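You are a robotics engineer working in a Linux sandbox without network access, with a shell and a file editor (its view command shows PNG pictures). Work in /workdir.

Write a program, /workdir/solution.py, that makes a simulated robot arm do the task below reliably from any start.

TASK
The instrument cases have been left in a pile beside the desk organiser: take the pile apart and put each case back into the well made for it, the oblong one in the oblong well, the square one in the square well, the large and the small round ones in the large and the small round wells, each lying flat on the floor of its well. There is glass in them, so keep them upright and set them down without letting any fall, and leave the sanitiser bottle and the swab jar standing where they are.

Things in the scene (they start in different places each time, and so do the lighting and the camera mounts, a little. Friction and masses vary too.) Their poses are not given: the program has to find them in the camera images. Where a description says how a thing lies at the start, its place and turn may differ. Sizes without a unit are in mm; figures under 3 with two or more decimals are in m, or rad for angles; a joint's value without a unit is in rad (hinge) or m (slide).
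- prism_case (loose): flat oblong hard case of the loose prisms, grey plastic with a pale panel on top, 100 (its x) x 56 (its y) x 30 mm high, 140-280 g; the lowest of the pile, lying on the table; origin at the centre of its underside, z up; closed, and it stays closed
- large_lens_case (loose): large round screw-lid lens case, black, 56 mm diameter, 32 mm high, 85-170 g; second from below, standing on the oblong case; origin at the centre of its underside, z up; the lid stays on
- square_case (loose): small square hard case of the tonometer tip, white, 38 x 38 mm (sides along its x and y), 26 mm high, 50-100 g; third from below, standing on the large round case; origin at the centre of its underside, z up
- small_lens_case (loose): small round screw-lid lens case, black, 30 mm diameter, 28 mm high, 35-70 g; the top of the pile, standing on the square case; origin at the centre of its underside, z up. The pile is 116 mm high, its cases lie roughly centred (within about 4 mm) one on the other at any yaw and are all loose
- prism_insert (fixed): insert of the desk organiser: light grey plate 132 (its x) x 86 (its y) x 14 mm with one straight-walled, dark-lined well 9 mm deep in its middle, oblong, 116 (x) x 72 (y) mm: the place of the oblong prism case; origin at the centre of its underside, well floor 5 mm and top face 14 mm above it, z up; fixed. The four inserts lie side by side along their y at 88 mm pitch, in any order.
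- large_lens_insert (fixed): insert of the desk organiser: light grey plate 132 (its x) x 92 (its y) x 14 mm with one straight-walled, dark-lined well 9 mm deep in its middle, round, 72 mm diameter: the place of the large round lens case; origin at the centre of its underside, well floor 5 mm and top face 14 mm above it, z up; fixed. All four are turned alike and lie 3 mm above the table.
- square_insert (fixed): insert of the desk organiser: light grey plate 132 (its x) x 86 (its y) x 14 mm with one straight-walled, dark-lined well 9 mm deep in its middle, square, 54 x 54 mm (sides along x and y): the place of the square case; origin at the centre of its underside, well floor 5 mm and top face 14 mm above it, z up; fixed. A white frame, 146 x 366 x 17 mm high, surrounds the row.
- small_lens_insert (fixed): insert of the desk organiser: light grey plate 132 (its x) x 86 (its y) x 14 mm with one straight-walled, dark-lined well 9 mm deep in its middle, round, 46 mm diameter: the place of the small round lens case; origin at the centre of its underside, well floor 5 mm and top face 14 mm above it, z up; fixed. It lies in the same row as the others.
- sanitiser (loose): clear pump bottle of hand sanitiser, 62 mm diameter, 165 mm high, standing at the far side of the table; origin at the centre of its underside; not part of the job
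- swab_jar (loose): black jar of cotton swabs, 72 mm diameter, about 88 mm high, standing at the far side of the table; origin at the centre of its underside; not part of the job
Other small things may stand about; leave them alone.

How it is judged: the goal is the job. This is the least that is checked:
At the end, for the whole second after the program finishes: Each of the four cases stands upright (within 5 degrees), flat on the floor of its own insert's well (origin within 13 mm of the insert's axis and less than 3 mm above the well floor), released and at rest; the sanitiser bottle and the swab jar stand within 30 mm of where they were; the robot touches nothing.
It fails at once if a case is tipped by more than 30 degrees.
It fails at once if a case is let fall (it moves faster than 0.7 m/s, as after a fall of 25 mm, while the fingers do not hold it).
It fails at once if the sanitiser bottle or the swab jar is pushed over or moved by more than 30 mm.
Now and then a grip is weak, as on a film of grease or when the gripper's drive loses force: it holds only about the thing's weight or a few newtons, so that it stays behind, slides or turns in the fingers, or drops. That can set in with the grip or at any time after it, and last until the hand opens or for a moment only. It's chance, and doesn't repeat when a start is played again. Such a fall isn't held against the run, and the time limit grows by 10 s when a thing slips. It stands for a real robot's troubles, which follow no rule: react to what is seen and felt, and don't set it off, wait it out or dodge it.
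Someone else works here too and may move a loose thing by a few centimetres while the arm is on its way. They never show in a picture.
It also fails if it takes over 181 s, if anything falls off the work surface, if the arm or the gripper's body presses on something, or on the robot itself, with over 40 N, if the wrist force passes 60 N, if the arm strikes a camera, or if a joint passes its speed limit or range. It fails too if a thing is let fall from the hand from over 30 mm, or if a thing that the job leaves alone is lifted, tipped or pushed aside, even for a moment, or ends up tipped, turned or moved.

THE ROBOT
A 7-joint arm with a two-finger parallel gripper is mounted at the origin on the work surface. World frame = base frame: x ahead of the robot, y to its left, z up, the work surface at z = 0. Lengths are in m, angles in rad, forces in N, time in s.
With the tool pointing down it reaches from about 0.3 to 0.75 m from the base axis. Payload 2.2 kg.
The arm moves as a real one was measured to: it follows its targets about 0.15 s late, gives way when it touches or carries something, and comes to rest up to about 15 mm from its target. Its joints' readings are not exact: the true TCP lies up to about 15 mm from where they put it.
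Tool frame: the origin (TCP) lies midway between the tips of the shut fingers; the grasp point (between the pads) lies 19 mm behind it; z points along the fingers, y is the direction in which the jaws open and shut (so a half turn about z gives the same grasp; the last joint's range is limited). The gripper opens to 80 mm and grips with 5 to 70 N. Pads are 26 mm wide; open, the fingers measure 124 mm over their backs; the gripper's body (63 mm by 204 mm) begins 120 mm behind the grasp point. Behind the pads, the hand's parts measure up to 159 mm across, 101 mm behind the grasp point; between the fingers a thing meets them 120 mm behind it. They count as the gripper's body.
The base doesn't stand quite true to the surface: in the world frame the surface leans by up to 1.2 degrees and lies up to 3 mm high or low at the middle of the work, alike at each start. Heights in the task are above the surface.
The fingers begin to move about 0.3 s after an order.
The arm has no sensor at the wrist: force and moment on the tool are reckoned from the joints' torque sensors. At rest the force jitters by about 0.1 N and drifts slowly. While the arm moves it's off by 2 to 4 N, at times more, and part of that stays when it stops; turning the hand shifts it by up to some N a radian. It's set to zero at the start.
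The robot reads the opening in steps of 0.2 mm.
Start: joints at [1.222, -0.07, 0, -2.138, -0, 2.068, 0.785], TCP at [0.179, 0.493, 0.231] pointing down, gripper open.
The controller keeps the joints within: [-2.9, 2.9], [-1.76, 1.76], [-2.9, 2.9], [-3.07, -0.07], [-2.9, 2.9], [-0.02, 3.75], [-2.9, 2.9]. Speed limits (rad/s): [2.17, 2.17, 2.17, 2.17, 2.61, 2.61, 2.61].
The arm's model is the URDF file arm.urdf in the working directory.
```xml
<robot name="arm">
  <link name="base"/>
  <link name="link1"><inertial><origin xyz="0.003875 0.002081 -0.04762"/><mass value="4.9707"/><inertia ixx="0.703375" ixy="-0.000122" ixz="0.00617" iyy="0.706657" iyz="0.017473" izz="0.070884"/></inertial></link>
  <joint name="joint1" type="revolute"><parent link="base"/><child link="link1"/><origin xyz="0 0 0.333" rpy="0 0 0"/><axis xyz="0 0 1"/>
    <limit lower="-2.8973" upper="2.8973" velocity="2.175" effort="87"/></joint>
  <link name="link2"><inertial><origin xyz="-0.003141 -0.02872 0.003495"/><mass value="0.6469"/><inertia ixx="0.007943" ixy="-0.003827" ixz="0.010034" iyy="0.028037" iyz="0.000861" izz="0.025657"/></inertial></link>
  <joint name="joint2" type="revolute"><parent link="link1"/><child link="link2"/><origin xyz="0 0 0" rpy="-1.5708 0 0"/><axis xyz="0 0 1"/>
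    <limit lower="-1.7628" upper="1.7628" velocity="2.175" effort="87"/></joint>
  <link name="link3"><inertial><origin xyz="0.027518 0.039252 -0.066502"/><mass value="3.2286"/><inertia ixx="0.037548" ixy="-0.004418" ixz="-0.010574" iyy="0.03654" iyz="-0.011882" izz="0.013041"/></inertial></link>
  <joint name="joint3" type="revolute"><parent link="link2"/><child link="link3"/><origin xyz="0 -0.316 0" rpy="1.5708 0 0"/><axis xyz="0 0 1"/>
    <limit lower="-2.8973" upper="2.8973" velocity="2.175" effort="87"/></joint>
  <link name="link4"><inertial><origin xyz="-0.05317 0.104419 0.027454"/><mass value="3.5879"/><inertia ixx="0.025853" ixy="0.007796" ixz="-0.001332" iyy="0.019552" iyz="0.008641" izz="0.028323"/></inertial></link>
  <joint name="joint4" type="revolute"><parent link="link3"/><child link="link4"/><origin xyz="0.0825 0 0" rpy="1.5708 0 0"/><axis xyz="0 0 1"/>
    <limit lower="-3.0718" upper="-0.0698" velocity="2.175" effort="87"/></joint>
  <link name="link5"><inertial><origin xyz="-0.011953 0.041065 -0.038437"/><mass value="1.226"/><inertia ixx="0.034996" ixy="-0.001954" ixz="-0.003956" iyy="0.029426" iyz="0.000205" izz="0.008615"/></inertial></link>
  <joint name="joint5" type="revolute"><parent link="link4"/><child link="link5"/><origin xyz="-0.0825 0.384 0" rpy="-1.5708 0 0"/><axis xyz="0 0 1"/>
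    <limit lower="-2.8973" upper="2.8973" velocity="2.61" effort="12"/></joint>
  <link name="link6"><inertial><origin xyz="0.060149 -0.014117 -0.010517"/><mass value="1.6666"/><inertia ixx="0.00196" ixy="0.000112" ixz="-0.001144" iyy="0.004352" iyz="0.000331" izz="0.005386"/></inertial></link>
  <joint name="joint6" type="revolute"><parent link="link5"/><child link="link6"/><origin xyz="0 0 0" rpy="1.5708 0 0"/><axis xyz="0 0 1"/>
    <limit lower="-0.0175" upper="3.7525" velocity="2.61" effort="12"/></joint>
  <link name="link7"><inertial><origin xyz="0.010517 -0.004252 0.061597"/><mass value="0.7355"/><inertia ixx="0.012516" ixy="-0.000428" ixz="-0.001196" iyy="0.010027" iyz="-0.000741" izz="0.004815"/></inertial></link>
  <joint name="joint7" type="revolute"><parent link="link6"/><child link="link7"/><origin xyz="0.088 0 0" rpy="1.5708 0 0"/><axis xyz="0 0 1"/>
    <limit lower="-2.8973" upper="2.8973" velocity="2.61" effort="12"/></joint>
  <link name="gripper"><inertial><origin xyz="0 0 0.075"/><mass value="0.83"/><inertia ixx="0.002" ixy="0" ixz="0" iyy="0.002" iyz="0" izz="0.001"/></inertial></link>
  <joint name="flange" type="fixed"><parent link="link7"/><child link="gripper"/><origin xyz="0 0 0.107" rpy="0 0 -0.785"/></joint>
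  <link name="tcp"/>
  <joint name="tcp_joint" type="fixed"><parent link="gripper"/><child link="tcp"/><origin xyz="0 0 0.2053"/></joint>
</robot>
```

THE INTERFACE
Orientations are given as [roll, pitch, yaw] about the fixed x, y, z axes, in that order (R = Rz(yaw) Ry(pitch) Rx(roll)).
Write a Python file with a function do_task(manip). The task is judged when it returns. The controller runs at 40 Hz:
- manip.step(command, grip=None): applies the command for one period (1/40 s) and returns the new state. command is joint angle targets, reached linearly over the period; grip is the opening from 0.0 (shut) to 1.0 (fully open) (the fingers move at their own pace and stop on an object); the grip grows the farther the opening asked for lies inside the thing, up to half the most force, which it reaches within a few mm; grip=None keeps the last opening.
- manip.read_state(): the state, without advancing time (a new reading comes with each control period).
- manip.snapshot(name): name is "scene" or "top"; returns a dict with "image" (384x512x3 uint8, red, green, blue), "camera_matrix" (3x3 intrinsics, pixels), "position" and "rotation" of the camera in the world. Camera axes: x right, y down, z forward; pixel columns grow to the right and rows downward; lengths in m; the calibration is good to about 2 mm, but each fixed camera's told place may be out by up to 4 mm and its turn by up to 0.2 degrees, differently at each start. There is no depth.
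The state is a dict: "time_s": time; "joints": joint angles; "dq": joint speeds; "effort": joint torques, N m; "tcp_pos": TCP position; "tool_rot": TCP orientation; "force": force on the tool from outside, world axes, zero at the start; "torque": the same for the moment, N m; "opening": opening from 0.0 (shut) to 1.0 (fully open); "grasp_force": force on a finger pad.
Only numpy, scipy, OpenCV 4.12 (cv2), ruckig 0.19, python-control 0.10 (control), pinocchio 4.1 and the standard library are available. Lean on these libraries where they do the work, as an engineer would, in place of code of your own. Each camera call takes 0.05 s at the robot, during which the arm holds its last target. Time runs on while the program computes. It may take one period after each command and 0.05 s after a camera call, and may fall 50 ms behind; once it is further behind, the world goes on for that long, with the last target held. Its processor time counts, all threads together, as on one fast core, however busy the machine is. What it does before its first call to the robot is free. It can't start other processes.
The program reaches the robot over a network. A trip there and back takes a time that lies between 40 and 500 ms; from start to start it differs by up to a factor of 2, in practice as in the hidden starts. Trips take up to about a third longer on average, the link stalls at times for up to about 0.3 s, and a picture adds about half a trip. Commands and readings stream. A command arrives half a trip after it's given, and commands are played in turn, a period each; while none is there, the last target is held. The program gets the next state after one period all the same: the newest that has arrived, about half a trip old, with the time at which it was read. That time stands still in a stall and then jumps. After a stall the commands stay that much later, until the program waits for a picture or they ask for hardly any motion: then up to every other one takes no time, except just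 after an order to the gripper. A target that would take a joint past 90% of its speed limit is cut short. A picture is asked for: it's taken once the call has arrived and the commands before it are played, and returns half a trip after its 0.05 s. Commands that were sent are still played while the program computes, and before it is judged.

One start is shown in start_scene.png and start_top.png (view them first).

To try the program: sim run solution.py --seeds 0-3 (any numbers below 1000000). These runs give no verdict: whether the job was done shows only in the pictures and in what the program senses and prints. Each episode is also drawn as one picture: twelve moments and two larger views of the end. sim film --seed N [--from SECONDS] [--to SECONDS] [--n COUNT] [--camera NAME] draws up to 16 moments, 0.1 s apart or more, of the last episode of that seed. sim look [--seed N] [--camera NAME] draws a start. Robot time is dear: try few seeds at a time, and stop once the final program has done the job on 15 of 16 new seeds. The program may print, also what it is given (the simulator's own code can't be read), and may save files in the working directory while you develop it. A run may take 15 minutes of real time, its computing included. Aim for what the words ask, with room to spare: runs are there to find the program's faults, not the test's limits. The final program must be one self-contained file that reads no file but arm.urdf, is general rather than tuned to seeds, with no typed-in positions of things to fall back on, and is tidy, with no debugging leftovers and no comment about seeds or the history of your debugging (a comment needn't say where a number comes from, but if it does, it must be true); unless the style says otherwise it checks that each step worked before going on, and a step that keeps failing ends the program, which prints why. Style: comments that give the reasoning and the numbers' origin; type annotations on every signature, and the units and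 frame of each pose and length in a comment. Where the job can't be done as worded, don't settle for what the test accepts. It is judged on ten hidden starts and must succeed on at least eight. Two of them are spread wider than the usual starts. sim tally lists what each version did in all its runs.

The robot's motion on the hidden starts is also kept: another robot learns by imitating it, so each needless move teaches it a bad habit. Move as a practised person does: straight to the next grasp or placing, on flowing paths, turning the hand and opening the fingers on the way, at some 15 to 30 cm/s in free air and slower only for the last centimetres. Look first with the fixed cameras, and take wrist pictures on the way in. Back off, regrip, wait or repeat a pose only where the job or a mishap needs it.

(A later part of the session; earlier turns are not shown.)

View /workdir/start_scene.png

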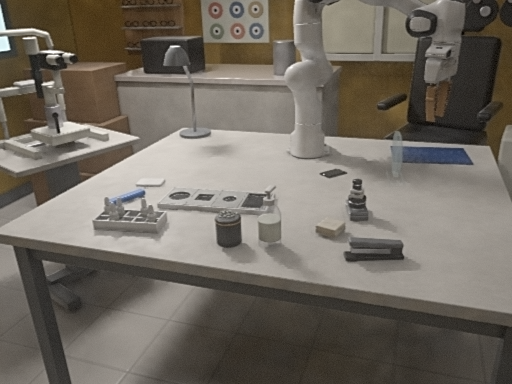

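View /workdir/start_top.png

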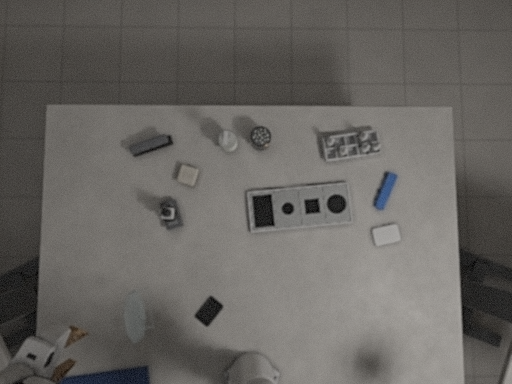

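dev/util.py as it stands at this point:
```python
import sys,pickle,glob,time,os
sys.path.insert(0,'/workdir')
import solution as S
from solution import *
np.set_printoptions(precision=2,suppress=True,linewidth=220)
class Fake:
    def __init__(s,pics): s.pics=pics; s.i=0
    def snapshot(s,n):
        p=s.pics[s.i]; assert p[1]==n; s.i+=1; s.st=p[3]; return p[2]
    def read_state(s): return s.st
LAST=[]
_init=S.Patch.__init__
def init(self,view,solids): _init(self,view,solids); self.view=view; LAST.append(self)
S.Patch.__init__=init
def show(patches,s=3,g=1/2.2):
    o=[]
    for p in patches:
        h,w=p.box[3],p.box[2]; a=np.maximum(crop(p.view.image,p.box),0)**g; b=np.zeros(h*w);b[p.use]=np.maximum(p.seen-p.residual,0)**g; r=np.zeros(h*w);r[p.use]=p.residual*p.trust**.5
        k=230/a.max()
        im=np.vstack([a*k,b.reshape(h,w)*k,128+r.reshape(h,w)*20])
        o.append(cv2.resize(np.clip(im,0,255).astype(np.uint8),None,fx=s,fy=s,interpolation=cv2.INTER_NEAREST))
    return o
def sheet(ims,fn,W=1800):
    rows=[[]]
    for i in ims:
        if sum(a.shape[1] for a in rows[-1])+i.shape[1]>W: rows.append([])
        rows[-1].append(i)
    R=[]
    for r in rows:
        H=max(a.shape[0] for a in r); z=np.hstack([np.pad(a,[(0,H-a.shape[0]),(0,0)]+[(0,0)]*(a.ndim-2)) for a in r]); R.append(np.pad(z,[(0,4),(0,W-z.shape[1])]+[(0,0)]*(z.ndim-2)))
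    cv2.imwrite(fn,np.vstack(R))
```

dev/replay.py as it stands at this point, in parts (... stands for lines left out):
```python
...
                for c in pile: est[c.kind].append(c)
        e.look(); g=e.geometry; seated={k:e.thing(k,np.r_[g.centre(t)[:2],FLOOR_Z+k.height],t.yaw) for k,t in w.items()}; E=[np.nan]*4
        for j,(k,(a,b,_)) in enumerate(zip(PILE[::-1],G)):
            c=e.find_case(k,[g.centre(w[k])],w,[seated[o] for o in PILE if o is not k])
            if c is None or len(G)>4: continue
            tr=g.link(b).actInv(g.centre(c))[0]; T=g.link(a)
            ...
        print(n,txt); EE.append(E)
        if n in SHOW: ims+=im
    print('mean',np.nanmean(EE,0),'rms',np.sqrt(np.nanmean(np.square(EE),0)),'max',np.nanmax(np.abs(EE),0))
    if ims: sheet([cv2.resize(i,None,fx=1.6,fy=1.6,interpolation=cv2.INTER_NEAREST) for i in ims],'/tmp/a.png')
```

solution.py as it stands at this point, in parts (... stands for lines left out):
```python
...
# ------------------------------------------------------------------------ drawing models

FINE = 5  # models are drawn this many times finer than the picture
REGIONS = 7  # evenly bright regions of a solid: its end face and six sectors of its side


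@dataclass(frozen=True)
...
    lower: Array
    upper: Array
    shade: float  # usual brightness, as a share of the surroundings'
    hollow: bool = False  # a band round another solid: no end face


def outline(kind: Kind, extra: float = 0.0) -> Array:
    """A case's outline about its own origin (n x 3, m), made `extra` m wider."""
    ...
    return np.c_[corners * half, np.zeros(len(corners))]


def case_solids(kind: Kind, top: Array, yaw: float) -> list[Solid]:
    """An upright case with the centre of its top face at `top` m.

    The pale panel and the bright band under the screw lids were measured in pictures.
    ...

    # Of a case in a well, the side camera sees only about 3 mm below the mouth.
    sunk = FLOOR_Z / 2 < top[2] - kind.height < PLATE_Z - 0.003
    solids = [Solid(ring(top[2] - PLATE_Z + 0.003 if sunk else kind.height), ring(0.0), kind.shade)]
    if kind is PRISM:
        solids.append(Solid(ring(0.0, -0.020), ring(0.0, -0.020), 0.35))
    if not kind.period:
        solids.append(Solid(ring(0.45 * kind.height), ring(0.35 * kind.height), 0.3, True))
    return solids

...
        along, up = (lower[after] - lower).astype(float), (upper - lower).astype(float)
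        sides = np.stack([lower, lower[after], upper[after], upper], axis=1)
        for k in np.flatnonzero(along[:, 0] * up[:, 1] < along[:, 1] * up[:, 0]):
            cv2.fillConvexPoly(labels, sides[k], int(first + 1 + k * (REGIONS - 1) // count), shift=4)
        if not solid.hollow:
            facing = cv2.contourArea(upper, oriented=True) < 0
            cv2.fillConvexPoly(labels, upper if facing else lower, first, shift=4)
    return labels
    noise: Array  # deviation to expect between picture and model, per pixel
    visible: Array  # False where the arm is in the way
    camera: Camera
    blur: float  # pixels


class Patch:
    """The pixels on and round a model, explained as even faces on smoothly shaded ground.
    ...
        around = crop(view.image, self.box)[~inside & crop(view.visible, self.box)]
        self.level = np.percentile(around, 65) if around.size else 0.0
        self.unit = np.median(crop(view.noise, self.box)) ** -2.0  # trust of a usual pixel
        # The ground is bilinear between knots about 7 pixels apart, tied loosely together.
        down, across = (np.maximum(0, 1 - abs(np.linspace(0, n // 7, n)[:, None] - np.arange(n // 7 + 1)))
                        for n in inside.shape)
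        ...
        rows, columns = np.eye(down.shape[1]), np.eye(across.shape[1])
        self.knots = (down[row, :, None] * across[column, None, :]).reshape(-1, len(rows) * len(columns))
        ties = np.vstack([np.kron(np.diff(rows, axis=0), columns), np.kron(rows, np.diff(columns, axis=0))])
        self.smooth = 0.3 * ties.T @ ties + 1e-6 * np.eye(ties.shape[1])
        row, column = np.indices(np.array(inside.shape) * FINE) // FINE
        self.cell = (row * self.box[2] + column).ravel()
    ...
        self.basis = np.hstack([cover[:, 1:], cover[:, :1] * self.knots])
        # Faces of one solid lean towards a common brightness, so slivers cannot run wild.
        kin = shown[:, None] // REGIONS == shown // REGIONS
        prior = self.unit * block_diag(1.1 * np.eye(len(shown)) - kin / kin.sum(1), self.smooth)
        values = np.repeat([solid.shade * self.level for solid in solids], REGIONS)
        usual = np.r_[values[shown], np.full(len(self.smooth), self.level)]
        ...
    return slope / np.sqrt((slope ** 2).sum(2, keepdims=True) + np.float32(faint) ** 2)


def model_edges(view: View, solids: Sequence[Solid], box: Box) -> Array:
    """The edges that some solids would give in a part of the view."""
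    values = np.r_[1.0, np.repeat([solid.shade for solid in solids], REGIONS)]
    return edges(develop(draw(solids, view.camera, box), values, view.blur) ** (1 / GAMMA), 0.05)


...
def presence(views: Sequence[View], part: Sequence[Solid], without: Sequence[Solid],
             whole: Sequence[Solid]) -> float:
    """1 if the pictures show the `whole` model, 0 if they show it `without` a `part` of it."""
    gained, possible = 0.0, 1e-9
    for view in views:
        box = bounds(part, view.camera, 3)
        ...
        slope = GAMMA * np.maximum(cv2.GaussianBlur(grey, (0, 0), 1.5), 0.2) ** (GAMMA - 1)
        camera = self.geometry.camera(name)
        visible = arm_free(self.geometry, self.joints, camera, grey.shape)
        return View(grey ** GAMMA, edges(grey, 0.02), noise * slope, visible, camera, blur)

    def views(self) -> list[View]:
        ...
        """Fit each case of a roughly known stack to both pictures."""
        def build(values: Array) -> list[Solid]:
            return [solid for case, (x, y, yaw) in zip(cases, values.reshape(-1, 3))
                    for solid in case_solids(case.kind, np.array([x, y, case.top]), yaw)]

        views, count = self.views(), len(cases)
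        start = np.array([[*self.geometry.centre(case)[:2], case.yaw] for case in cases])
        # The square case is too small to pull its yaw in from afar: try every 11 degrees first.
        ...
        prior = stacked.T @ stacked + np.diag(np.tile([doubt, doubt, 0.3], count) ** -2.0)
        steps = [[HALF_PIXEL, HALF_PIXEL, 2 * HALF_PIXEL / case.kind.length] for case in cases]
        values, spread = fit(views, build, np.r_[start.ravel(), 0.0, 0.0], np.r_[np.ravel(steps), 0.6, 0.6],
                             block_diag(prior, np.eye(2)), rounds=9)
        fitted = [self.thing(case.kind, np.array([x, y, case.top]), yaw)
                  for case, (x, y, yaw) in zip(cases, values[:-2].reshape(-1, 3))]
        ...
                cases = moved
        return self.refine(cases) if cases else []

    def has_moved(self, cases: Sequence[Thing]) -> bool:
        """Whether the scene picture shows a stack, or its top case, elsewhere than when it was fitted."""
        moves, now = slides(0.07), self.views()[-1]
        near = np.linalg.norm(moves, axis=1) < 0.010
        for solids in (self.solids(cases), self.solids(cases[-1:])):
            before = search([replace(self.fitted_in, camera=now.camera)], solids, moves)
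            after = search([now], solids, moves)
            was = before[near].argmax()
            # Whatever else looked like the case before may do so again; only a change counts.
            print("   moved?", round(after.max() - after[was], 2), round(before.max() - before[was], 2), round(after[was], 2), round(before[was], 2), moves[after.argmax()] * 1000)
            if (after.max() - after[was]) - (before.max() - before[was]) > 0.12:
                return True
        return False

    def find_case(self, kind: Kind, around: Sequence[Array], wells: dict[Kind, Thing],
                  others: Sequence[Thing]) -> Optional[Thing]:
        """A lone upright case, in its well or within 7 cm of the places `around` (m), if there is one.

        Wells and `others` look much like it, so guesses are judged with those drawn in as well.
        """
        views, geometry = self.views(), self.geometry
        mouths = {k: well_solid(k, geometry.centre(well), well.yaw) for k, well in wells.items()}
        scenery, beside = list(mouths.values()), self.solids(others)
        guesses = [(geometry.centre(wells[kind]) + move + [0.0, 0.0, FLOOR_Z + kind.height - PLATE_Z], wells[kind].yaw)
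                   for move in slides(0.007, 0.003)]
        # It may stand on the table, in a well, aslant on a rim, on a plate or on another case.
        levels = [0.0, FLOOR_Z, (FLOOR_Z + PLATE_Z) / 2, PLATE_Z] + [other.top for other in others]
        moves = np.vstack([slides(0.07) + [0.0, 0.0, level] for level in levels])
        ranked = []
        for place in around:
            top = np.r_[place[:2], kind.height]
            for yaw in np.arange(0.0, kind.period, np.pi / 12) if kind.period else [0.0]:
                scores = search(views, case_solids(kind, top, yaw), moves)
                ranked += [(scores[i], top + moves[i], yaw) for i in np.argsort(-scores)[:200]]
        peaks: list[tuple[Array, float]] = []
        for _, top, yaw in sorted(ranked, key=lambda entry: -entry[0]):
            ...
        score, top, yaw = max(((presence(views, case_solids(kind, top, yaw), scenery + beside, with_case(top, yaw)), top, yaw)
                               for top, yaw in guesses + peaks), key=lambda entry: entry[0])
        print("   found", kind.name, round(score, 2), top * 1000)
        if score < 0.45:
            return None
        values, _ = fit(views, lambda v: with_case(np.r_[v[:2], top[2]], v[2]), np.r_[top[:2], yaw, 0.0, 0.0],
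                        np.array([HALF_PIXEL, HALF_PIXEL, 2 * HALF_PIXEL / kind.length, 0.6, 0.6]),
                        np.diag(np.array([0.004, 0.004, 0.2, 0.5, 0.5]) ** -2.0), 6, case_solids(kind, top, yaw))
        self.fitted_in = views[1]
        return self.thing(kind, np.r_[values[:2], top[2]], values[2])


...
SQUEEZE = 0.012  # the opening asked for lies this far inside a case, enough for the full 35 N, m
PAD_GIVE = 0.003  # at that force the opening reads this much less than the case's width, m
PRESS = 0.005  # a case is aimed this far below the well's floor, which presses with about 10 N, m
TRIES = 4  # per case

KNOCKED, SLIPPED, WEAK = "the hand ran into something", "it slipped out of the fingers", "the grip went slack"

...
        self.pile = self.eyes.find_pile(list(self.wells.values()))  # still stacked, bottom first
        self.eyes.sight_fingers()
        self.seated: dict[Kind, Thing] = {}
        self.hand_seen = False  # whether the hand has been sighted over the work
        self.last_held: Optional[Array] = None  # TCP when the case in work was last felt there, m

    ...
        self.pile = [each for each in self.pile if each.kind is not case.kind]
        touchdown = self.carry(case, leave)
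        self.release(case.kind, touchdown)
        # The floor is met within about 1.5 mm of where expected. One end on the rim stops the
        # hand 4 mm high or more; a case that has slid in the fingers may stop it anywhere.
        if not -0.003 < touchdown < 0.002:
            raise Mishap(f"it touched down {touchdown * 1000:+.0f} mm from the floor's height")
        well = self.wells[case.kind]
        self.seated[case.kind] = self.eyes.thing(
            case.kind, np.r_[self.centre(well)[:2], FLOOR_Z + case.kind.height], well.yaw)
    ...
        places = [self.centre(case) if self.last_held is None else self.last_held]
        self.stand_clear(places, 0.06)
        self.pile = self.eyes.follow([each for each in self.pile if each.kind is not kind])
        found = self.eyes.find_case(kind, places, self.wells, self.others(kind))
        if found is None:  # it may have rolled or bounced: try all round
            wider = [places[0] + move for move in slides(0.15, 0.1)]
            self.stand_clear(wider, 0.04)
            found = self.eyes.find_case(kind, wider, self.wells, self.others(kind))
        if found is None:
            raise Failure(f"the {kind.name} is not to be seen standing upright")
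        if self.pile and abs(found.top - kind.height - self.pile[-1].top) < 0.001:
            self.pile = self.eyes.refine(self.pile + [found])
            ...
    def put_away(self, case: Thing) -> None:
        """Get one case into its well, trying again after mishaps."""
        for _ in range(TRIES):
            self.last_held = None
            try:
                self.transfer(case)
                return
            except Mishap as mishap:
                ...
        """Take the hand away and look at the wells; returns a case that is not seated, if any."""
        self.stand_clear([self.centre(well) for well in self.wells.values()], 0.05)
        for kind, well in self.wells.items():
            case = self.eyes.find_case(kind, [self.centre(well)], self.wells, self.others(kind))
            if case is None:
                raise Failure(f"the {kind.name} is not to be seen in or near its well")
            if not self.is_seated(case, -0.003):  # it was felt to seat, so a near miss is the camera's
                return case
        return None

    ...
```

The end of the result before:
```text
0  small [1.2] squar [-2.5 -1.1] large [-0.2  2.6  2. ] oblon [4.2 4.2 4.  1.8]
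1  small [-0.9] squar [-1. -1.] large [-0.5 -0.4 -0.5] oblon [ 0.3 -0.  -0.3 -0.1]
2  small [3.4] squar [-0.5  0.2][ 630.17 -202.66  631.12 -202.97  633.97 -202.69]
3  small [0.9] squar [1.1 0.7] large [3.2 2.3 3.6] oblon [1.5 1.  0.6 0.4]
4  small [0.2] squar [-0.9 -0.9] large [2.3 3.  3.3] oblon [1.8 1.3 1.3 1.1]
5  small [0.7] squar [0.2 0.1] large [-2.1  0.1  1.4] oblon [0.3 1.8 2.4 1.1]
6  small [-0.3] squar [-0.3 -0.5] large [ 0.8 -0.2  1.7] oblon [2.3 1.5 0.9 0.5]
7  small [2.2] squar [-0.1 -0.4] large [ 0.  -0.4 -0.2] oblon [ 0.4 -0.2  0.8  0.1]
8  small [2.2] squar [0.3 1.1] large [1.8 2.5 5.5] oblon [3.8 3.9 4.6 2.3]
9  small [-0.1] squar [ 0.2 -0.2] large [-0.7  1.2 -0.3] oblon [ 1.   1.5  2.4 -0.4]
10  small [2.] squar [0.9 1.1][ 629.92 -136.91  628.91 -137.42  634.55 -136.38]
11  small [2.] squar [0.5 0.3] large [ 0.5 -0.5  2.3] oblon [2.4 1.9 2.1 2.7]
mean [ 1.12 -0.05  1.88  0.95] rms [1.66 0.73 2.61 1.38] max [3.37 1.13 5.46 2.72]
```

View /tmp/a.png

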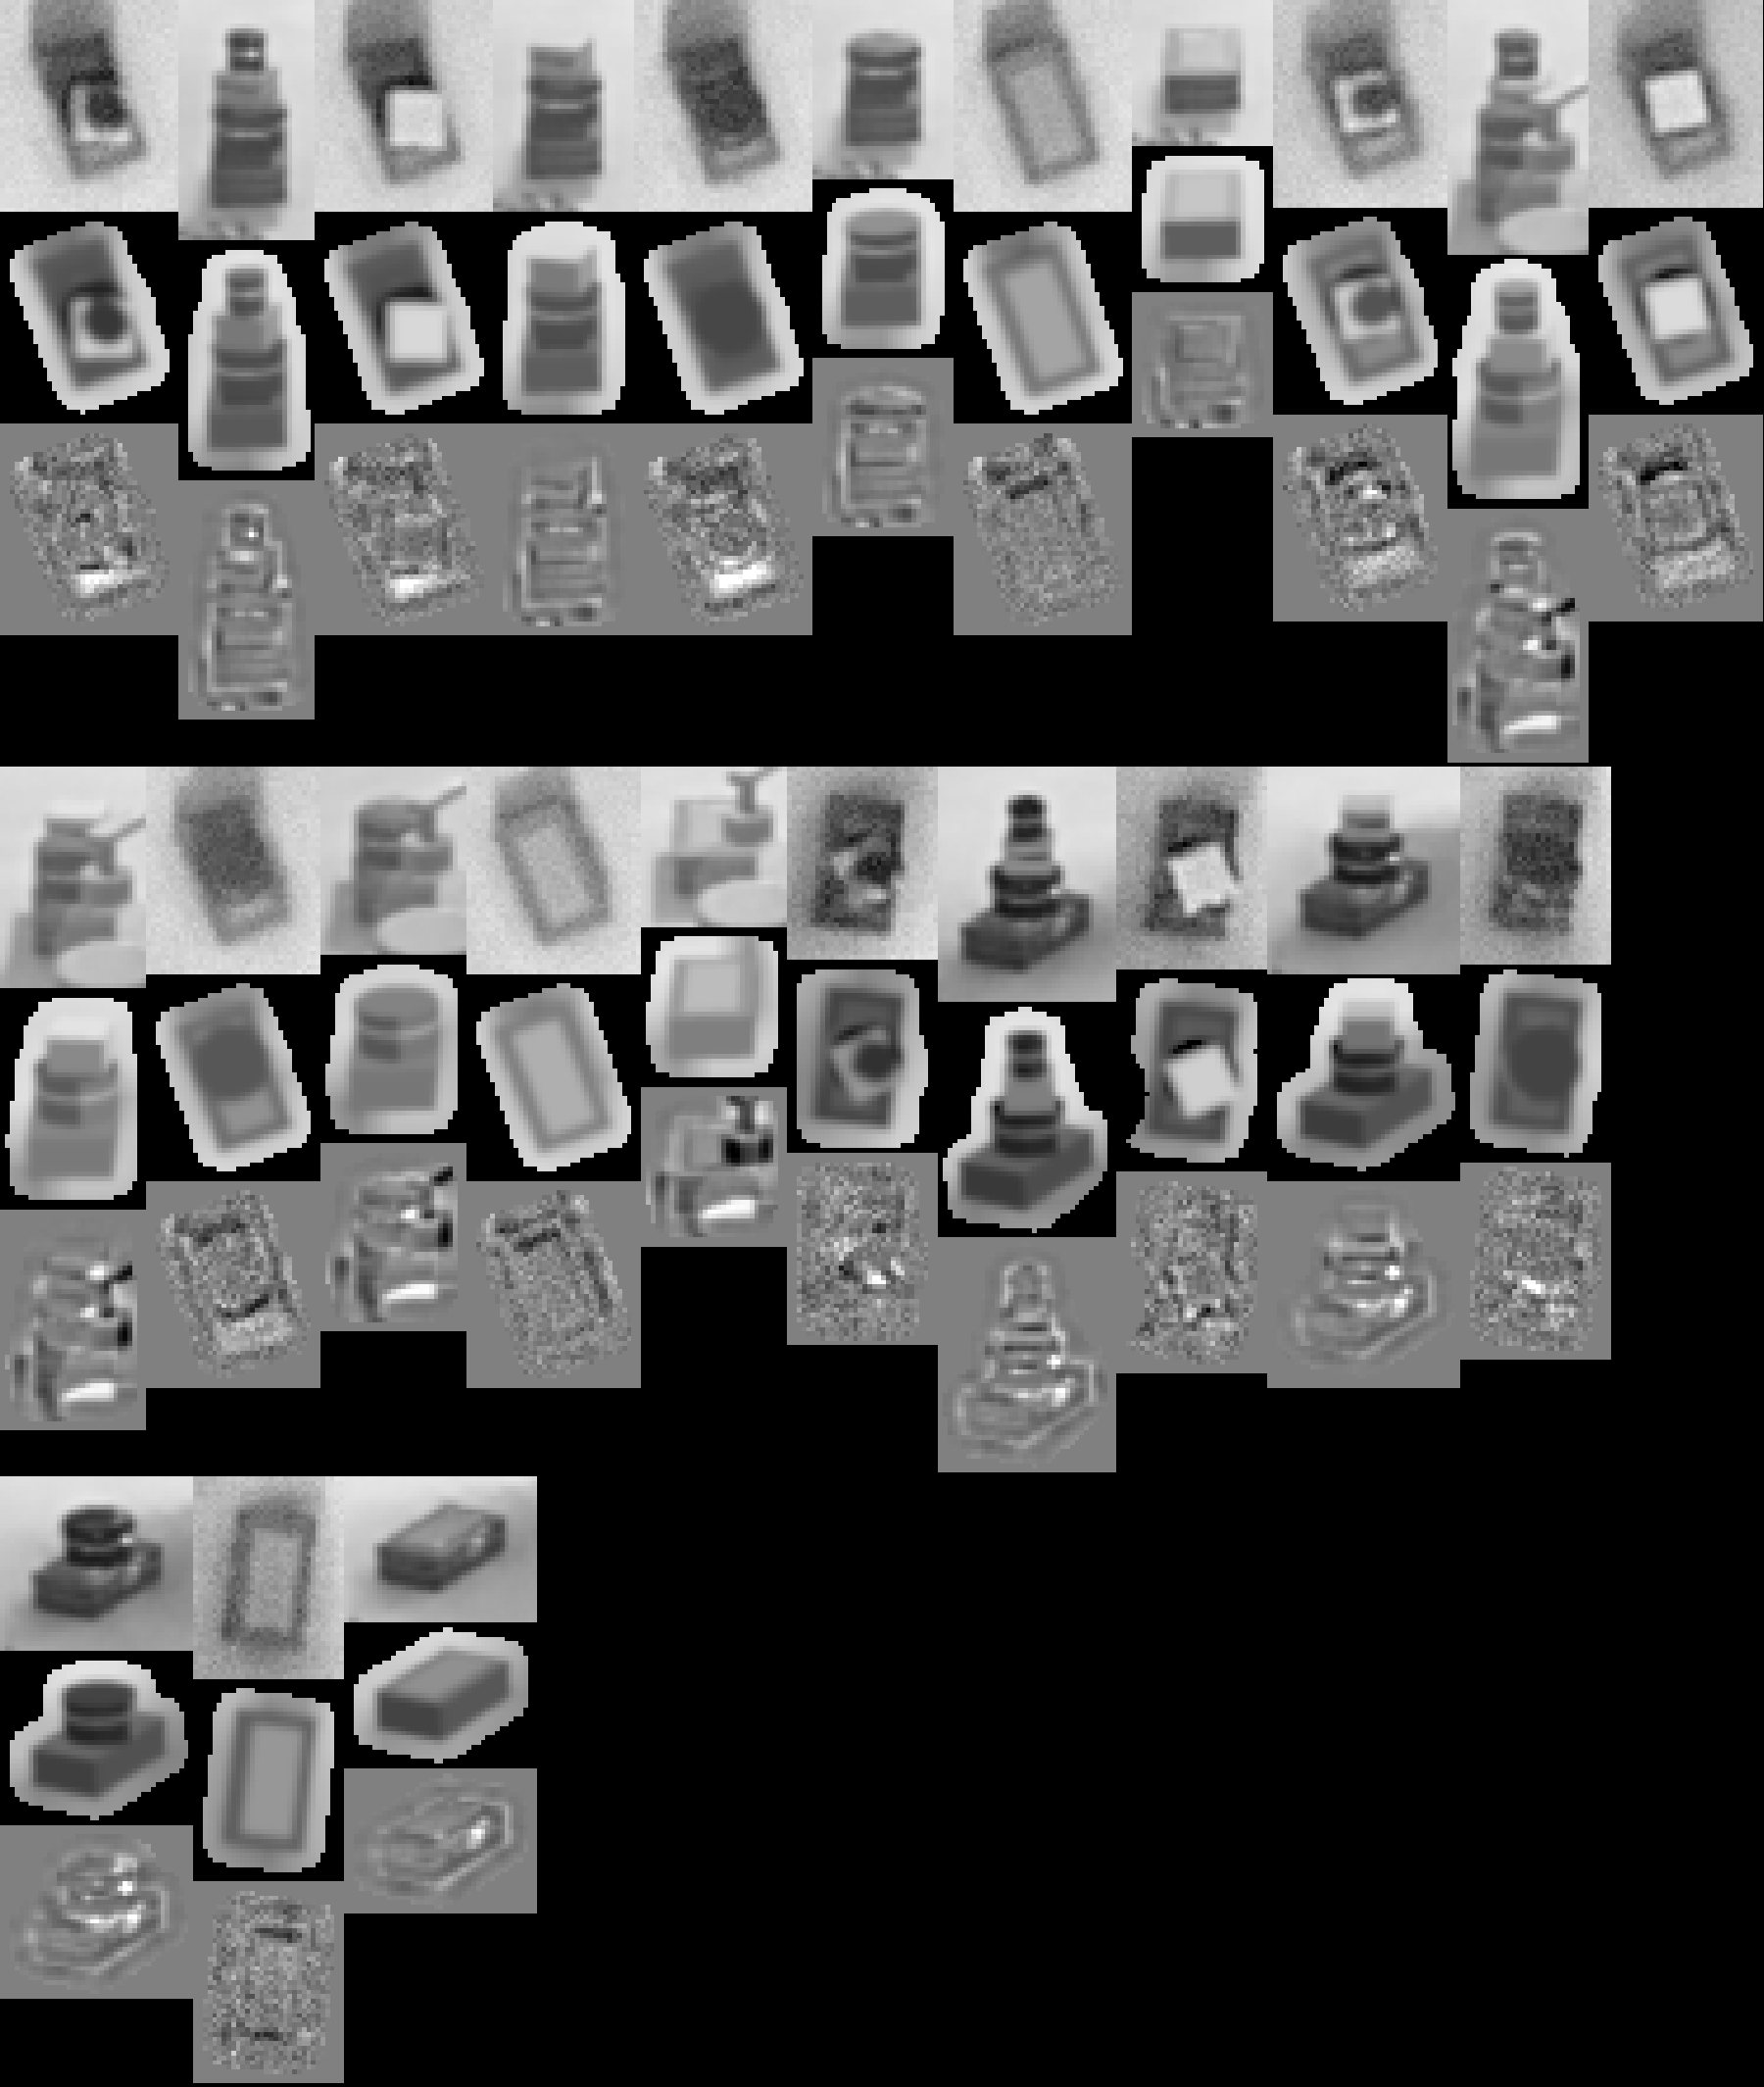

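```bash
cd /workdir; python - <<'E'
s=open('solution.py').read()
def rep(a,b):
    global s
    assert s.count(a)>=1,a
    s=s.replace(a,b)
rep('''REGIONS = 7  # evenly bright regions of a solid: its end face and six sectors of its side
''','''SECTORS = 8
REGIONS = 2 * SECTORS  # evenly bright regions of a solid: sectors of its end face and of its side
''')
rep('''no end face
''','''no end face
    shadowed: bool = False  # something stands on its end face, so that is not evenly bright
''')
rep("def case_solids(kind: Kind, top: Array, yaw: float) -> list[Solid]:\n    \"\"\"An upright case with the centre of its top face at `top` m.","def case_solids(kind: Kind, top: Array, yaw: float, laden: bool = False) -> list[Solid]:\n    \"\"\"An upright case with the centre of its top face at `top` m; `laden` if it bears another.")
rep("kind.height), ring(0.0), kind.shade)]","kind.height), ring(0.0), kind.shade,\n                    shadowed=laden)]")
rep("        solids.append(Solid(ring(0.0, -0.020), ring(0.0, -0.020), 0.35))","        panel = top + (ring(0.0) - top) * PANEL\n        solids.append(Solid(panel, panel, 0.35, shadowed=laden))")
rep("0.3, True))","0.3, hollow=True))")
rep("int(first + 1 + k * (REGIONS - 1) // count)","int(first + SECTORS + k * SECTORS // count)")
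rep('''        if not solid.hollow:
''','''        if solid.shadowed:
            if count == 4:  # add the middles of the sides
                upper = np.stack([upper, (upper + upper[after]) // 2], axis=1).reshape(-1, 2)
            rim, middle, span = np.vstack([upper, upper[:1]]), upper.sum(0) // len(upper), len(upper) // SECTORS
            for k in range(SECTORS):
                wedge = np.vstack([middle, rim[k * span:(k + 1) * span + 1]]).astype(np.int32)
                cv2.fillConvexPoly(labels, wedge, first + k, shift=4)
        elif not solid.hollow:
''')
rep("np.array([x, y, case.top]), yaw)]\n\n        views","np.array([x, y, case.top]), yaw, SH and case is not cases[-1])]\n\n        views")
rep("block_diag(prior, np.eye(2)), rounds=9)","block_diag(prior, np.eye(2) / SS ** 2), rounds=9)")
rep("1.1 * np.eye(len(shown)) - kin / kin.sum(1)","(KIN + 0.1) * np.eye(len(shown)) - KIN * kin / kin.sum(1)")
rep("0.3 * ties.T","GS * ties.T"); rep("n // 7","n // KN")
s+="\nimport os\nSH,PANEL,SS,KIN,GS,KN=eval(os.environ.get('FF','1,.72,1,1,.3,7'))\n"
open('solution.py','w').write(s)
E
for ff in 0,.72,1,1,.3,7 1,.72,1,1,.3,7 1,.66,1,1,.3,7 1,.72,.5,1,.3,7 1,.72,1,.3,.3,7 1,.72,1,1,.1,5 ; do echo $ff; FF=$ff OMP_NUM_THREADS=1 python dev/replay.py | tail -6 | grep -v -e '^[79] '; done
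```

```text
0,.72,1,1,.3,7
8  small [2.5] squar [0.5 1.3] large [2.  2.1 5.5] oblon [3.6 3.8 4.4 1.8]
10  small [2.2] squar [0.5 0.7][ 629.88 -136.69  628.62 -137.49  633.14 -136.8 ]
11  small [1.9] squar [0.3 0.3] large [ 0.5 -0.4  1.6] oblon [1.5 1.  1.1 1.5]
mean [ 1.52 -0.01  1.94  0.57] rms [2.25 0.7  2.83 1.05] max [5.88 1.29 5.5  1.79]
1,.72,1,1,.3,7
8  small [3.] squar [0.8 1.3] large [0.8 1.2 2.7] oblon [1.6 1.9 1.8 1.6]
10  small [1.3] squar [0.3 0.3][ 627.08 -137.94  626.81 -138.35  629.75 -138.2 ]
11  small [1.9] squar [0.7 0.1] large [-0.1 -1.   0.6] oblon [2.1 1.7 1.7 2.2]
mean [ 1.34 -0.13  0.84  0.63] rms [1.97 0.72 1.73 1.06] max [4.6  1.29 3.31 2.2 ]
1,.66,1,1,.3,7
8  small [2.9] squar [1.3 1.9] large [1.4 2.3 3.1] oblon [1.7 1.9 1.5 1.4]
10  small [1.4] squar [0.3 0.3][ 626.9  -138.11  626.64 -138.46  629.64 -138.23]
11  small [1.7] squar [0.7 0.1] large [ 0.1 -0.9  1.1] oblon [2.  1.4 1.6 1.9]
mean [ 1.1  -0.06  0.91  0.7 ] rms [1.55 0.83 1.9  1.11] max [2.92 1.89 3.41 1.95]
1,.72,.5,1,.3,7
8  small [3.] squar [1.5 2. ] large [1.3 1.7 2.9] oblon [1.5 1.9 1.7 1.6]
10  small [1.3] squar [0.3 0.3][ 626.93 -137.95  626.71 -138.36  629.4  -138.  ]
11  small [2.] squar [1.  0.4] large [ 0.4 -1.   1.2] oblon [1.7 1.2 1.3 1.6]
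mean [ 0.61 -0.01  0.82  0.63] rms [1.78 0.86 1.83 1.  ] max [3.61 1.97 3.29 1.67]
1,.72,1,.3,.3,7
8  small [2.3] squar [-0.6 -0.7] large [0.9 1.2 2.6] oblon [1.6 1.7 1.7 1.7]
10  small [1.1] squar [0.4 0.2][ 626.62 -138.09  626.28 -138.24  628.85 -138.26]
11  small [1.9] squar [0.5 0.1] large [-0.6 -1.4  1. ] oblon [2.3 2.  2.  2.4]
mean [ 1.05 -0.38  0.67  0.58] rms [1.97 0.77 1.65 1.12] max [4.75 1.36 2.89 2.43]
1,.72,1,1,.1,5
8  small [3.3] squar [1.3 1.9] large [0.9 1.6 2.6] oblon [1.6 1.8 1.6 1.4]
10  small [1.2] squar [0.2 0.2][ 626.99 -137.85  626.73 -137.97  630.09 -137.29]
11  small [1.4] squar [0.8 0.1] large [-0.1 -1.2  0.9] oblon [1.3 1.  1.1 1.4]
mean [ 1.28 -0.14  1.07  0.38] rms [2.35 0.78 1.67 0.9 ] max [6.14 1.95 2.94 1.38]
```

```bash
cd /workdir; python - <<'E'
s=open('solution.py').read()
def rep(a,b):
    global s
    assert s.count(a)>=1,a
    s=s.replace(a,b)
rep("\nimport os\nSH,PANEL,SS,KIN,GS,KN=eval(os.environ.get('FF','1,.72,1,1,.3,7'))\n","")
rep("* PANEL","* 0.7"); rep("SH and ",""); rep("SS ** 2","0.7 ** 2"); rep("(KIN + 0.1) * np.eye(len(shown)) - KIN * kin","0.6 * np.eye(len(shown)) - 0.5 * kin"); rep("GS * ties.T","0.2 * ties.T"); rep("n // KN","n // 6"); rep("about 7 pixels apart","about 6 pixels apart")
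rep('''    hollow: bool = False''','''    glossy: bool = False  # its end face may mirror a lamp
    hollow: bool = False''')
rep("                    shadowed=laden)]","                    glossy=True, shadowed=laden)]"); rep("0.35, shadowed=laden","0.35, glossy=True, shadowed=laden")
rep('''def model_edges(view: View, solids: Sequence[Solid], box: Box) -> Array:
    """The edges that some solids would give in a part of the view."""
    values = np.r_[1.0, np.repeat([solid.shade for solid in solids], REGIONS)]
''','''def model_edges(view: View, solids: Sequence[Solid], box: Box, glare: bool = False) -> Array:
    """The edges that some solids would give in a part of the view; with `glare`, lids shine white."""
    shades = [(1.3 if glare and solid.glossy else solid.shade, solid.shade) for solid in solids]
    values = np.r_[1.0, np.repeat(shades, SECTORS)]
''')
a=s.index("    gained, possible = 0.0"); b=s.index("def grid")
s=s[:a]+'''    totals = np.array([0.0, 1e-9])
    for view in views:
        box, tallies = bounds(part, view.camera, 3), []
        for glare in (False, True) if view.glares else (False,):
            bare = model_edges(view, without, box, glare)
            change = model_edges(view, whole, box, glare) - bare
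            tallies.append([((seen_edges(view, box) - bare) * change).sum(), (change ** 2).sum()])
        totals += max(tallies, key=lambda tally: tally[0] / (tally[1] + 1e-9))
    return float(totals[0] / totals[1])


'''+s[b:]
rep("    blur: float  # pixels\n","    blur: float  # pixels\n    glares: bool = False  # looks so low across the lids that they may mirror a lamp\n")
rep("visible, camera, blur)",'visible, camera, blur, name == "scene")')
a=s.index("    def has_moved"); b=s.index("    def find_case")
s=s[:a]+'''    def has_moved(self, cases: Sequence[Thing]) -> bool:
        """Whether the scene picture shows a stack, or its top case, elsewhere than when it was fitted."""
        now, moves, solids = self.views()[-1], slides(0.07), self.solids(cases)
        then = replace(self.fitted_in, camera=now.camera)
        before, after = search([then], solids, moves), search([now], solids, moves)
        was = before[np.linalg.norm(moves, axis=1) < 0.010].argmax()
        # Whatever else looked like the stack before may do so again; only a change counts.
        lead = (after.max() - after[was]) - (before.max() - before[was])
        parts = self.solids(cases[-1:]), self.solids(cases[:-1]), solids
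        self.dbg = lead, presence([now], *parts), presence([then], *parts)
        return lead > 0.06 or presence([now], *parts) < presence([then], *parts) - 0.3

'''+s[b:]
rep('''        guesses = [(geometry.centre(wells[kind]) + move + [0.0, 0.0, FLOOR_Z + kind.height - PLATE_Z], wells[kind].yaw)
                   for move in slides(0.007, 0.003)]
        # It may stand on the table, in a well, aslant on a rim, on a plate or on another case.
        levels = [0.0, FLOOR_Z, (FLOOR_Z + PLATE_Z) / 2, PLATE_Z] + [other.top for other in others]
''','''        # It may stand on the table, in a well, aslant on a rim, on a plate or on another case.
        aslant = (FLOOR_Z + PLATE_Z) / 2
        levels = [0.0, FLOOR_Z, aslant, PLATE_Z] + [other.top for other in others]
        # In its own well it shows few edges, so those places are guessed at in any case.
        guesses = []
        for move in slides(0.013, 0.004):
            base = FLOOR_Z if np.linalg.norm(move) < WELL_PLAY / 2 else aslant
            guesses.append((np.r_[(geometry.centre(wells[kind]) + move)[:2], base + kind.height], wells[kind].yaw))
''')
rep("others: Sequence[Thing]) -> Optional[Thing]:","others: Sequence[Thing]) -> tuple[float, Thing]:")
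rep('''"""A lone upright case, in its well or within 7 cm of the places `around` (m), if there is one.
''','''"""The presence and the likeliest place of a lone case: its well, or within 7 cm of `around` (m).
''')
rep('''        if score < 0.45:
            return None
''','')
rep("return self.thing(kind, np.r_[values[:2], top[2]], values[2])","return score, self.thing(kind, np.r_[values[:2], top[2]], values[2])")
rep('''        found = self.eyes.find_case(kind, places, self.wells, self.others(kind))
        if found is None:  # it may have rolled or bounced: try all round
''','''        score, found = self.eyes.find_case(kind, places, self.wells, self.others(kind))
        if score < PLAINLY_THERE:  # it may have rolled or bounced: try all round
''')
rep('''            found = self.eyes.find_case(kind, wider, self.wells, self.others(kind))
        if found is None:
''','''            score, found = self.eyes.find_case(kind, wider, self.wells, self.others(kind))
        if score < BARELY_THERE:
''')
rep("TRIES = 4  # per case\n","TRIES = 5  # per case\nPLAINLY_THERE, BARELY_THERE = 0.55, 0.35  # presence; a case in clear view has about 0.9\n")
rep('''            case = self.eyes.find_case(kind, [self.centre(well)], self.wells, self.others(kind))
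            if case is None:
''','''            score, case = self.eyes.find_case(kind, [self.centre(well)], self.wells, self.others(kind))
            if score < BARELY_THERE:
''')
rep('''            if not self.is_seated(case, -0.003):  # it was felt to seat, so a near miss is the camera's
''','''            # If it was felt to stand on the floor, a near miss is the camera's.
            if not self.is_seated(case, -0.003 if kind in self.felt_down else 0.001):
''')
rep('''        # The floor is met within about 1.5 mm of where expected. One end on the rim stops the
        # hand 4 mm high or more; a case that has slid in the fingers may stop it anywhere.
        if not -0.003 < touchdown < 0.002:
            raise Mishap(f"it touched down {touchdown * 1000:+.0f} mm from the floor's height")
''','''        # The floor is met within about 1 mm of where expected. One end on the rim stops the
        # hand about 4 mm high, and so may a case that has slid down in the fingers.
        if touchdown > 0.002:
            raise Mishap(f"it touched down {touchdown * 1000:.0f} mm high")
        if touchdown > -0.002:  # else it gave way in a weak grip, and the last look must decide
            self.felt_down.add(case.kind)
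''')
rep("        self.hand_seen = False","        self.felt_down: set[Kind] = set()  # those of them that were felt to meet the floor\n        self.hand_seen = False")
rep("            self.last_held = None\n","            self.last_held = None\n            self.felt_down.discard(case.kind)\n")
open('solution.py','w').write(s)
E
sed -i 's/c=e.find_case(k,\[g.centre(w\[k\])\],w,\[seated\[o\] for o in PILE if o is not k\])/sc,c=e.find_case(k,[g.centre(w[k])],w,[seated[o] for o in PILE if o is not k]); txt+=" (%.2f)"%sc; c=c if sc>.35 else None/' dev/replay.py
python - <<'E'
s=open('/workdir/dev/replay.py').read()
s=s.replace("            if z<.032","""            if MV and z>.04 and pile and len(G)<=4 and F.i<len(pics)-4:
                e.has_moved(pile); txt+='\\n    %d same %s'%(len(pile),np.array(e.dbg)); keep=e.grey['scene']
                for d in ([.008,.002,0],[-.015,-.004,0],[0,.005,0],[.03,.01,0]):
                    cam=e.geometry.camera('scene'); c=e.geometry.centre(pile[-1]); sh=cam.project(c+d)-cam.project(c)
                    e.grey['scene']=replace(keep,edges=cv2.warpAffine(keep.edges,np.c_[np.eye(2),sh],(512,384))); e.has_moved(pile); txt+=' %s'%np.array(e.dbg[:2])
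                e.grey['scene']=keep
            if z<.032""").replace("def grips","MV=os.environ.get('MV')\ndef grips")
open('/workdir/dev/replay.py','w').write(s)
E
MV=1 OMP_NUM_THREADS=1 python dev/replay.py | cut -c1-220; cat > dev/v4.py <<'E'
from util import *
e=Eyes(Fake(pickle.load(open('data/s03.pkl','rb'))[1])); e.find_wells(); im=e.colour['scene'][...,::-1].astype(np.uint8); S=6
o=cv2.resize(im[60:200,350:490],None,fx=S,fy=S,interpolation=cv2.INTER_CUBIC); t=cv2.resize(e.colour['top'][244:384,60:200,::-1].astype(np.uint8),None,fx=S,fy=S,interpolation=cv2.INTER_CUBIC)
for z in (0,.05,.1,.15,.2):
  for x in (.12,.2,.28):
    for img,n,off in ((o,'scene',[350,60]),(t,'top',[60,244])):
        p=((e.geometry.camera(n).project(np.array([x,.37,z]))-off+.5)*S).astype(int); cv2.circle(img,tuple(p),3,(0,0,255) if x==.2 else (0,200,0),-1)
cv2.imwrite('/tmp/a.png',np.hstack([o,t]))
E
python dev/v4.py
```

View /tmp/a.png

```text
0 
    4 same [0.   0.79 0.78] [0.09 0.83] [0.12 0.65] [0.12 0.72] [0.59 0.71]
    3 same [0.   0.96 0.95] [0.1  0.98] [0.12 0.7 ] [0.14 0.86] [0.57 0.69]
    2 same [0.   0.93 0.99] [0.05 0.72] [0.14 0.92] [0.08 0.79] [0.56 0.62]
    1 same [0.   0.9  0.98] [0.04 0.78] [0.07 0.88] [0.06 0.76] [0.47 0.34] (0.83) small [1.4] (1.06) squar [-1.1 -1.2] (1.02) large [0.8 0.9 1.6] (1.14) oblon [2.8 3.1 2.9 2.6]
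1 
    4 same [0.   0.9  0.85] [0.04 0.82] [0.26 0.7 ] [0.14 0.73] [0.71 0.63]
    3 same [0.   0.69 0.6 ] [0.07 0.69] [0.25 0.36] [0.11 0.63] [0.75 0.93]
    2 same [0.   1.22 1.03] [0.16 0.96] [0.17 0.99] [0.17 1.12] [0.77 0.64]
    1 same [0.   1.01 1.04] [0.13 0.85] [0.11 0.87] [0.12 0.85] [0.64 0.33] (1.05) small [-0.9] (1.07) squar [-0.9 -1. ] (1.09) large [-0.8 -1.  -1. ] (1.26) oblon [ 0.3  0.  -0.2 -0.3]
2 
    4 same [0.   0.74 0.71] [0.   0.69] [0.24 0.57] [0.15 0.65] [0.28 0.8 ]
    3 same [0.   0.67 0.79] [0.   0.71] [0.24 0.66] [0.13 0.68] [0.29 0.93] (0.83) small [3.1] (0.98) squar [-0.2 -0.1] (0.49) large [159.6 159.5 160.2][ 630.99 -202.59  630.92 -202.39  631.72 -201.87]
3 
    4 same [0.   0.71 0.72] [0.09 0.8 ] [0.11 0.61] [0.18 0.62] [0.78 0.55]
    3 same [0.   0.99 0.99] [0.1  1.03] [0.1 0.7] [0.14 0.87] [0.79 0.43]
    2 same [0.   0.94 0.94] [0.09 0.83] [0.1  0.79] [0.17 0.83] [0.82 0.67]
    1 same [0.02 0.84 0.9 ] [0.19 0.72] [0.03 0.82] [0.12 0.74] [0.9  0.11] (1.00) small [4.4] (1.06) squar [2.5 2.4] (0.91) large [2.1 1.8 2.8] (1.20) oblon [1.3 1.2 0.9 0.4]
4 
    4 same [0.   0.89 0.89] [0.09 0.78] [0.11 0.74] [0.06 0.79] [0.6  0.72]
    3 same [0.   0.81 0.82] [0.11 0.94] [0.08 0.59] [0.07 0.75] [0.65 0.94]
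    2 same [0.   1.01 1.04] [0.15 0.82] [0.07 0.88] [0.08 0.97] [0.76 0.71]
    1 same [0.01 0.86 0.97] [0.03 0.68] [0.12 0.86] [0.1 0.8] [0.61 0.27] (1.02) small [1.4] (0.98) squar [-0.3 -0.5] (0.66) large [1.3 1.7 2.3] (1.12) oblon [1.2 1.1 0.8 0.4]
5 
    4 same [0.   0.83 0.83] [0.1  0.81] [0.22 0.52] [0.17 0.67] [0.8  0.66]
    3 same [0.   0.65 0.66] [0.11 0.69] [0.19 0.53] [0.19 0.63] [0.85 0.65]
    2 same [0.   1.18 1.18] [0.19 0.88] [0.15 0.82] [0.23 0.97] [0.96 0.49]
    1 same [0.   0.96 1.08] [0.23 0.71] [0.18 0.76] [0.14 0.78] [0.93 0.01] (1.16) small [1.3] (1.11) squar [0.2 0.4] (1.09) large [-1.3  0.3  0.9] (1.16) oblon [0.8 1.7 1.7 0.6]
6 
    4 same [0.   0.81 0.82] [0.14 0.87] [0.15 0.53] [0.14 0.75] [0.7  0.54]
    3 same [0.   1.08 1.07] [0.17 1.11] [0.16 0.66] [0.17 1.02] [0.75 0.57]
    2 same [0.   0.85 0.84] [0.08 0.88] [0.14 0.73] [0.05 0.77] [0.76 0.61] (1.03) small [-0.9] (1.04) squar [ 0.3 -0.6] (0.95) large [ 0.2 -0.2  0.5] (1.26) oblon [ 0.1 -0.3 -0.1 -0.5]
7 
    4 same [0.   0.75 0.79] [0.11 0.85] [0.09 0.53] [0.1  0.71] [0.62 0.64]
    3 same [0.   0.88 0.89] [0.17 0.87] [0.07 0.64] [0.09 0.76] [0.72 0.51]
    2 same [0.   0.89 0.9 ] [0.04 0.86] [0.08 0.64] [0.05 0.84] [0.46 0.47] (1.03) small [1.2] (1.00) squar [-0.2 -0.5] (0.89) large [-0.3 -0.5 -0.3] (1.29) oblon [ 0.2 -0.6  0.6  0.1]
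8 
    4 same [0.   0.82 0.82] [0.02 0.77] [0.11 0.65] [0.07 0.69] [0.41 0.72]
    3 same [0.   0.8  0.79] [0.04 0.88] [0.07 0.63] [0.06 0.78] [0.42 0.99]
    3 same [0.   0.8  0.79] [0.05 0.89] [0.07 0.63] [0.06 0.78] [0.42 0.99]
    2 same [0.   0.99 1.  ] [0.08 0.73] [0.05 1.03] [0.06 0.92] [0.51 0.68] (0.97) small [2.] (1.06) squar [-1.6 -1.3] (1.04) large [0.9 1.5 3. ] (1.08) oblon [1.8 2.1 2.  2. ]
9 
    4 same [0.   0.85 0.91] [0.03 0.84] [0.21 0.67] [0.14 0.68] [0.6  0.74]
    3 same [0.   0.72 0.83] [0.04 0.88] [0.19 0.53] [0.14 0.67] [0.58 0.93]
    2 same [0.   1.12 1.14] [0.12 0.91] [0.12 0.84] [0.16 0.93] [0.64 0.64] (0.99) small [1.] (0.97) squar [-0.5 -0.6] (0.99) large [5.5 6.7 5.8] (1.23) oblon [ 0.9  0.9  0.9 -0.6]
10 
    4 same [0.   0.81 0.85] [0.02 0.88] [0.18 0.7 ] [0.07 0.74] [0.24 0.71]
    3 same [0.   0.89 0.83] [0.01 0.9 ] [0.16 0.74] [0.08 0.81] [0.12 0.49]
    2 same [0.   0.9  0.94] [0.05 0.71] [0.16 0.92] [0.13 0.84] [0.31 0.64] (0.99) small [5.1] (0.98) squar [ 0.  -0.1] (0.86) large [0.9 0.6 3.1][ 626.22 -138.22  625.97 -138.19  628.57 -137.73]
11 
    4 same [0.   0.93 0.97] [0.08 0.85] [0.1  0.83] [0.06 0.82] [0.62 0.71]
    3 same [0.   0.85 0.76] [0.12 0.77] [0.08 0.64] [0.04 0.81] [0.68 1.05]
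    2 same [0.   0.98 1.08] [0.12 0.88] [0.06 0.77] [0.06 0.93] [0.64 0.62] (1.01) small [6.] (0.99) squar [ 0.2 -0.2] (0.81) large [-0.6 -1.9  0.1] (1.17) oblon [1.5 1.1 1.2 1.5]
mean [ 2.09 -0.27 14.9   0.62] rms [ 2.96  0.95 46.3   1.2 ] max [  6.     2.36 160.16   2.59]
```

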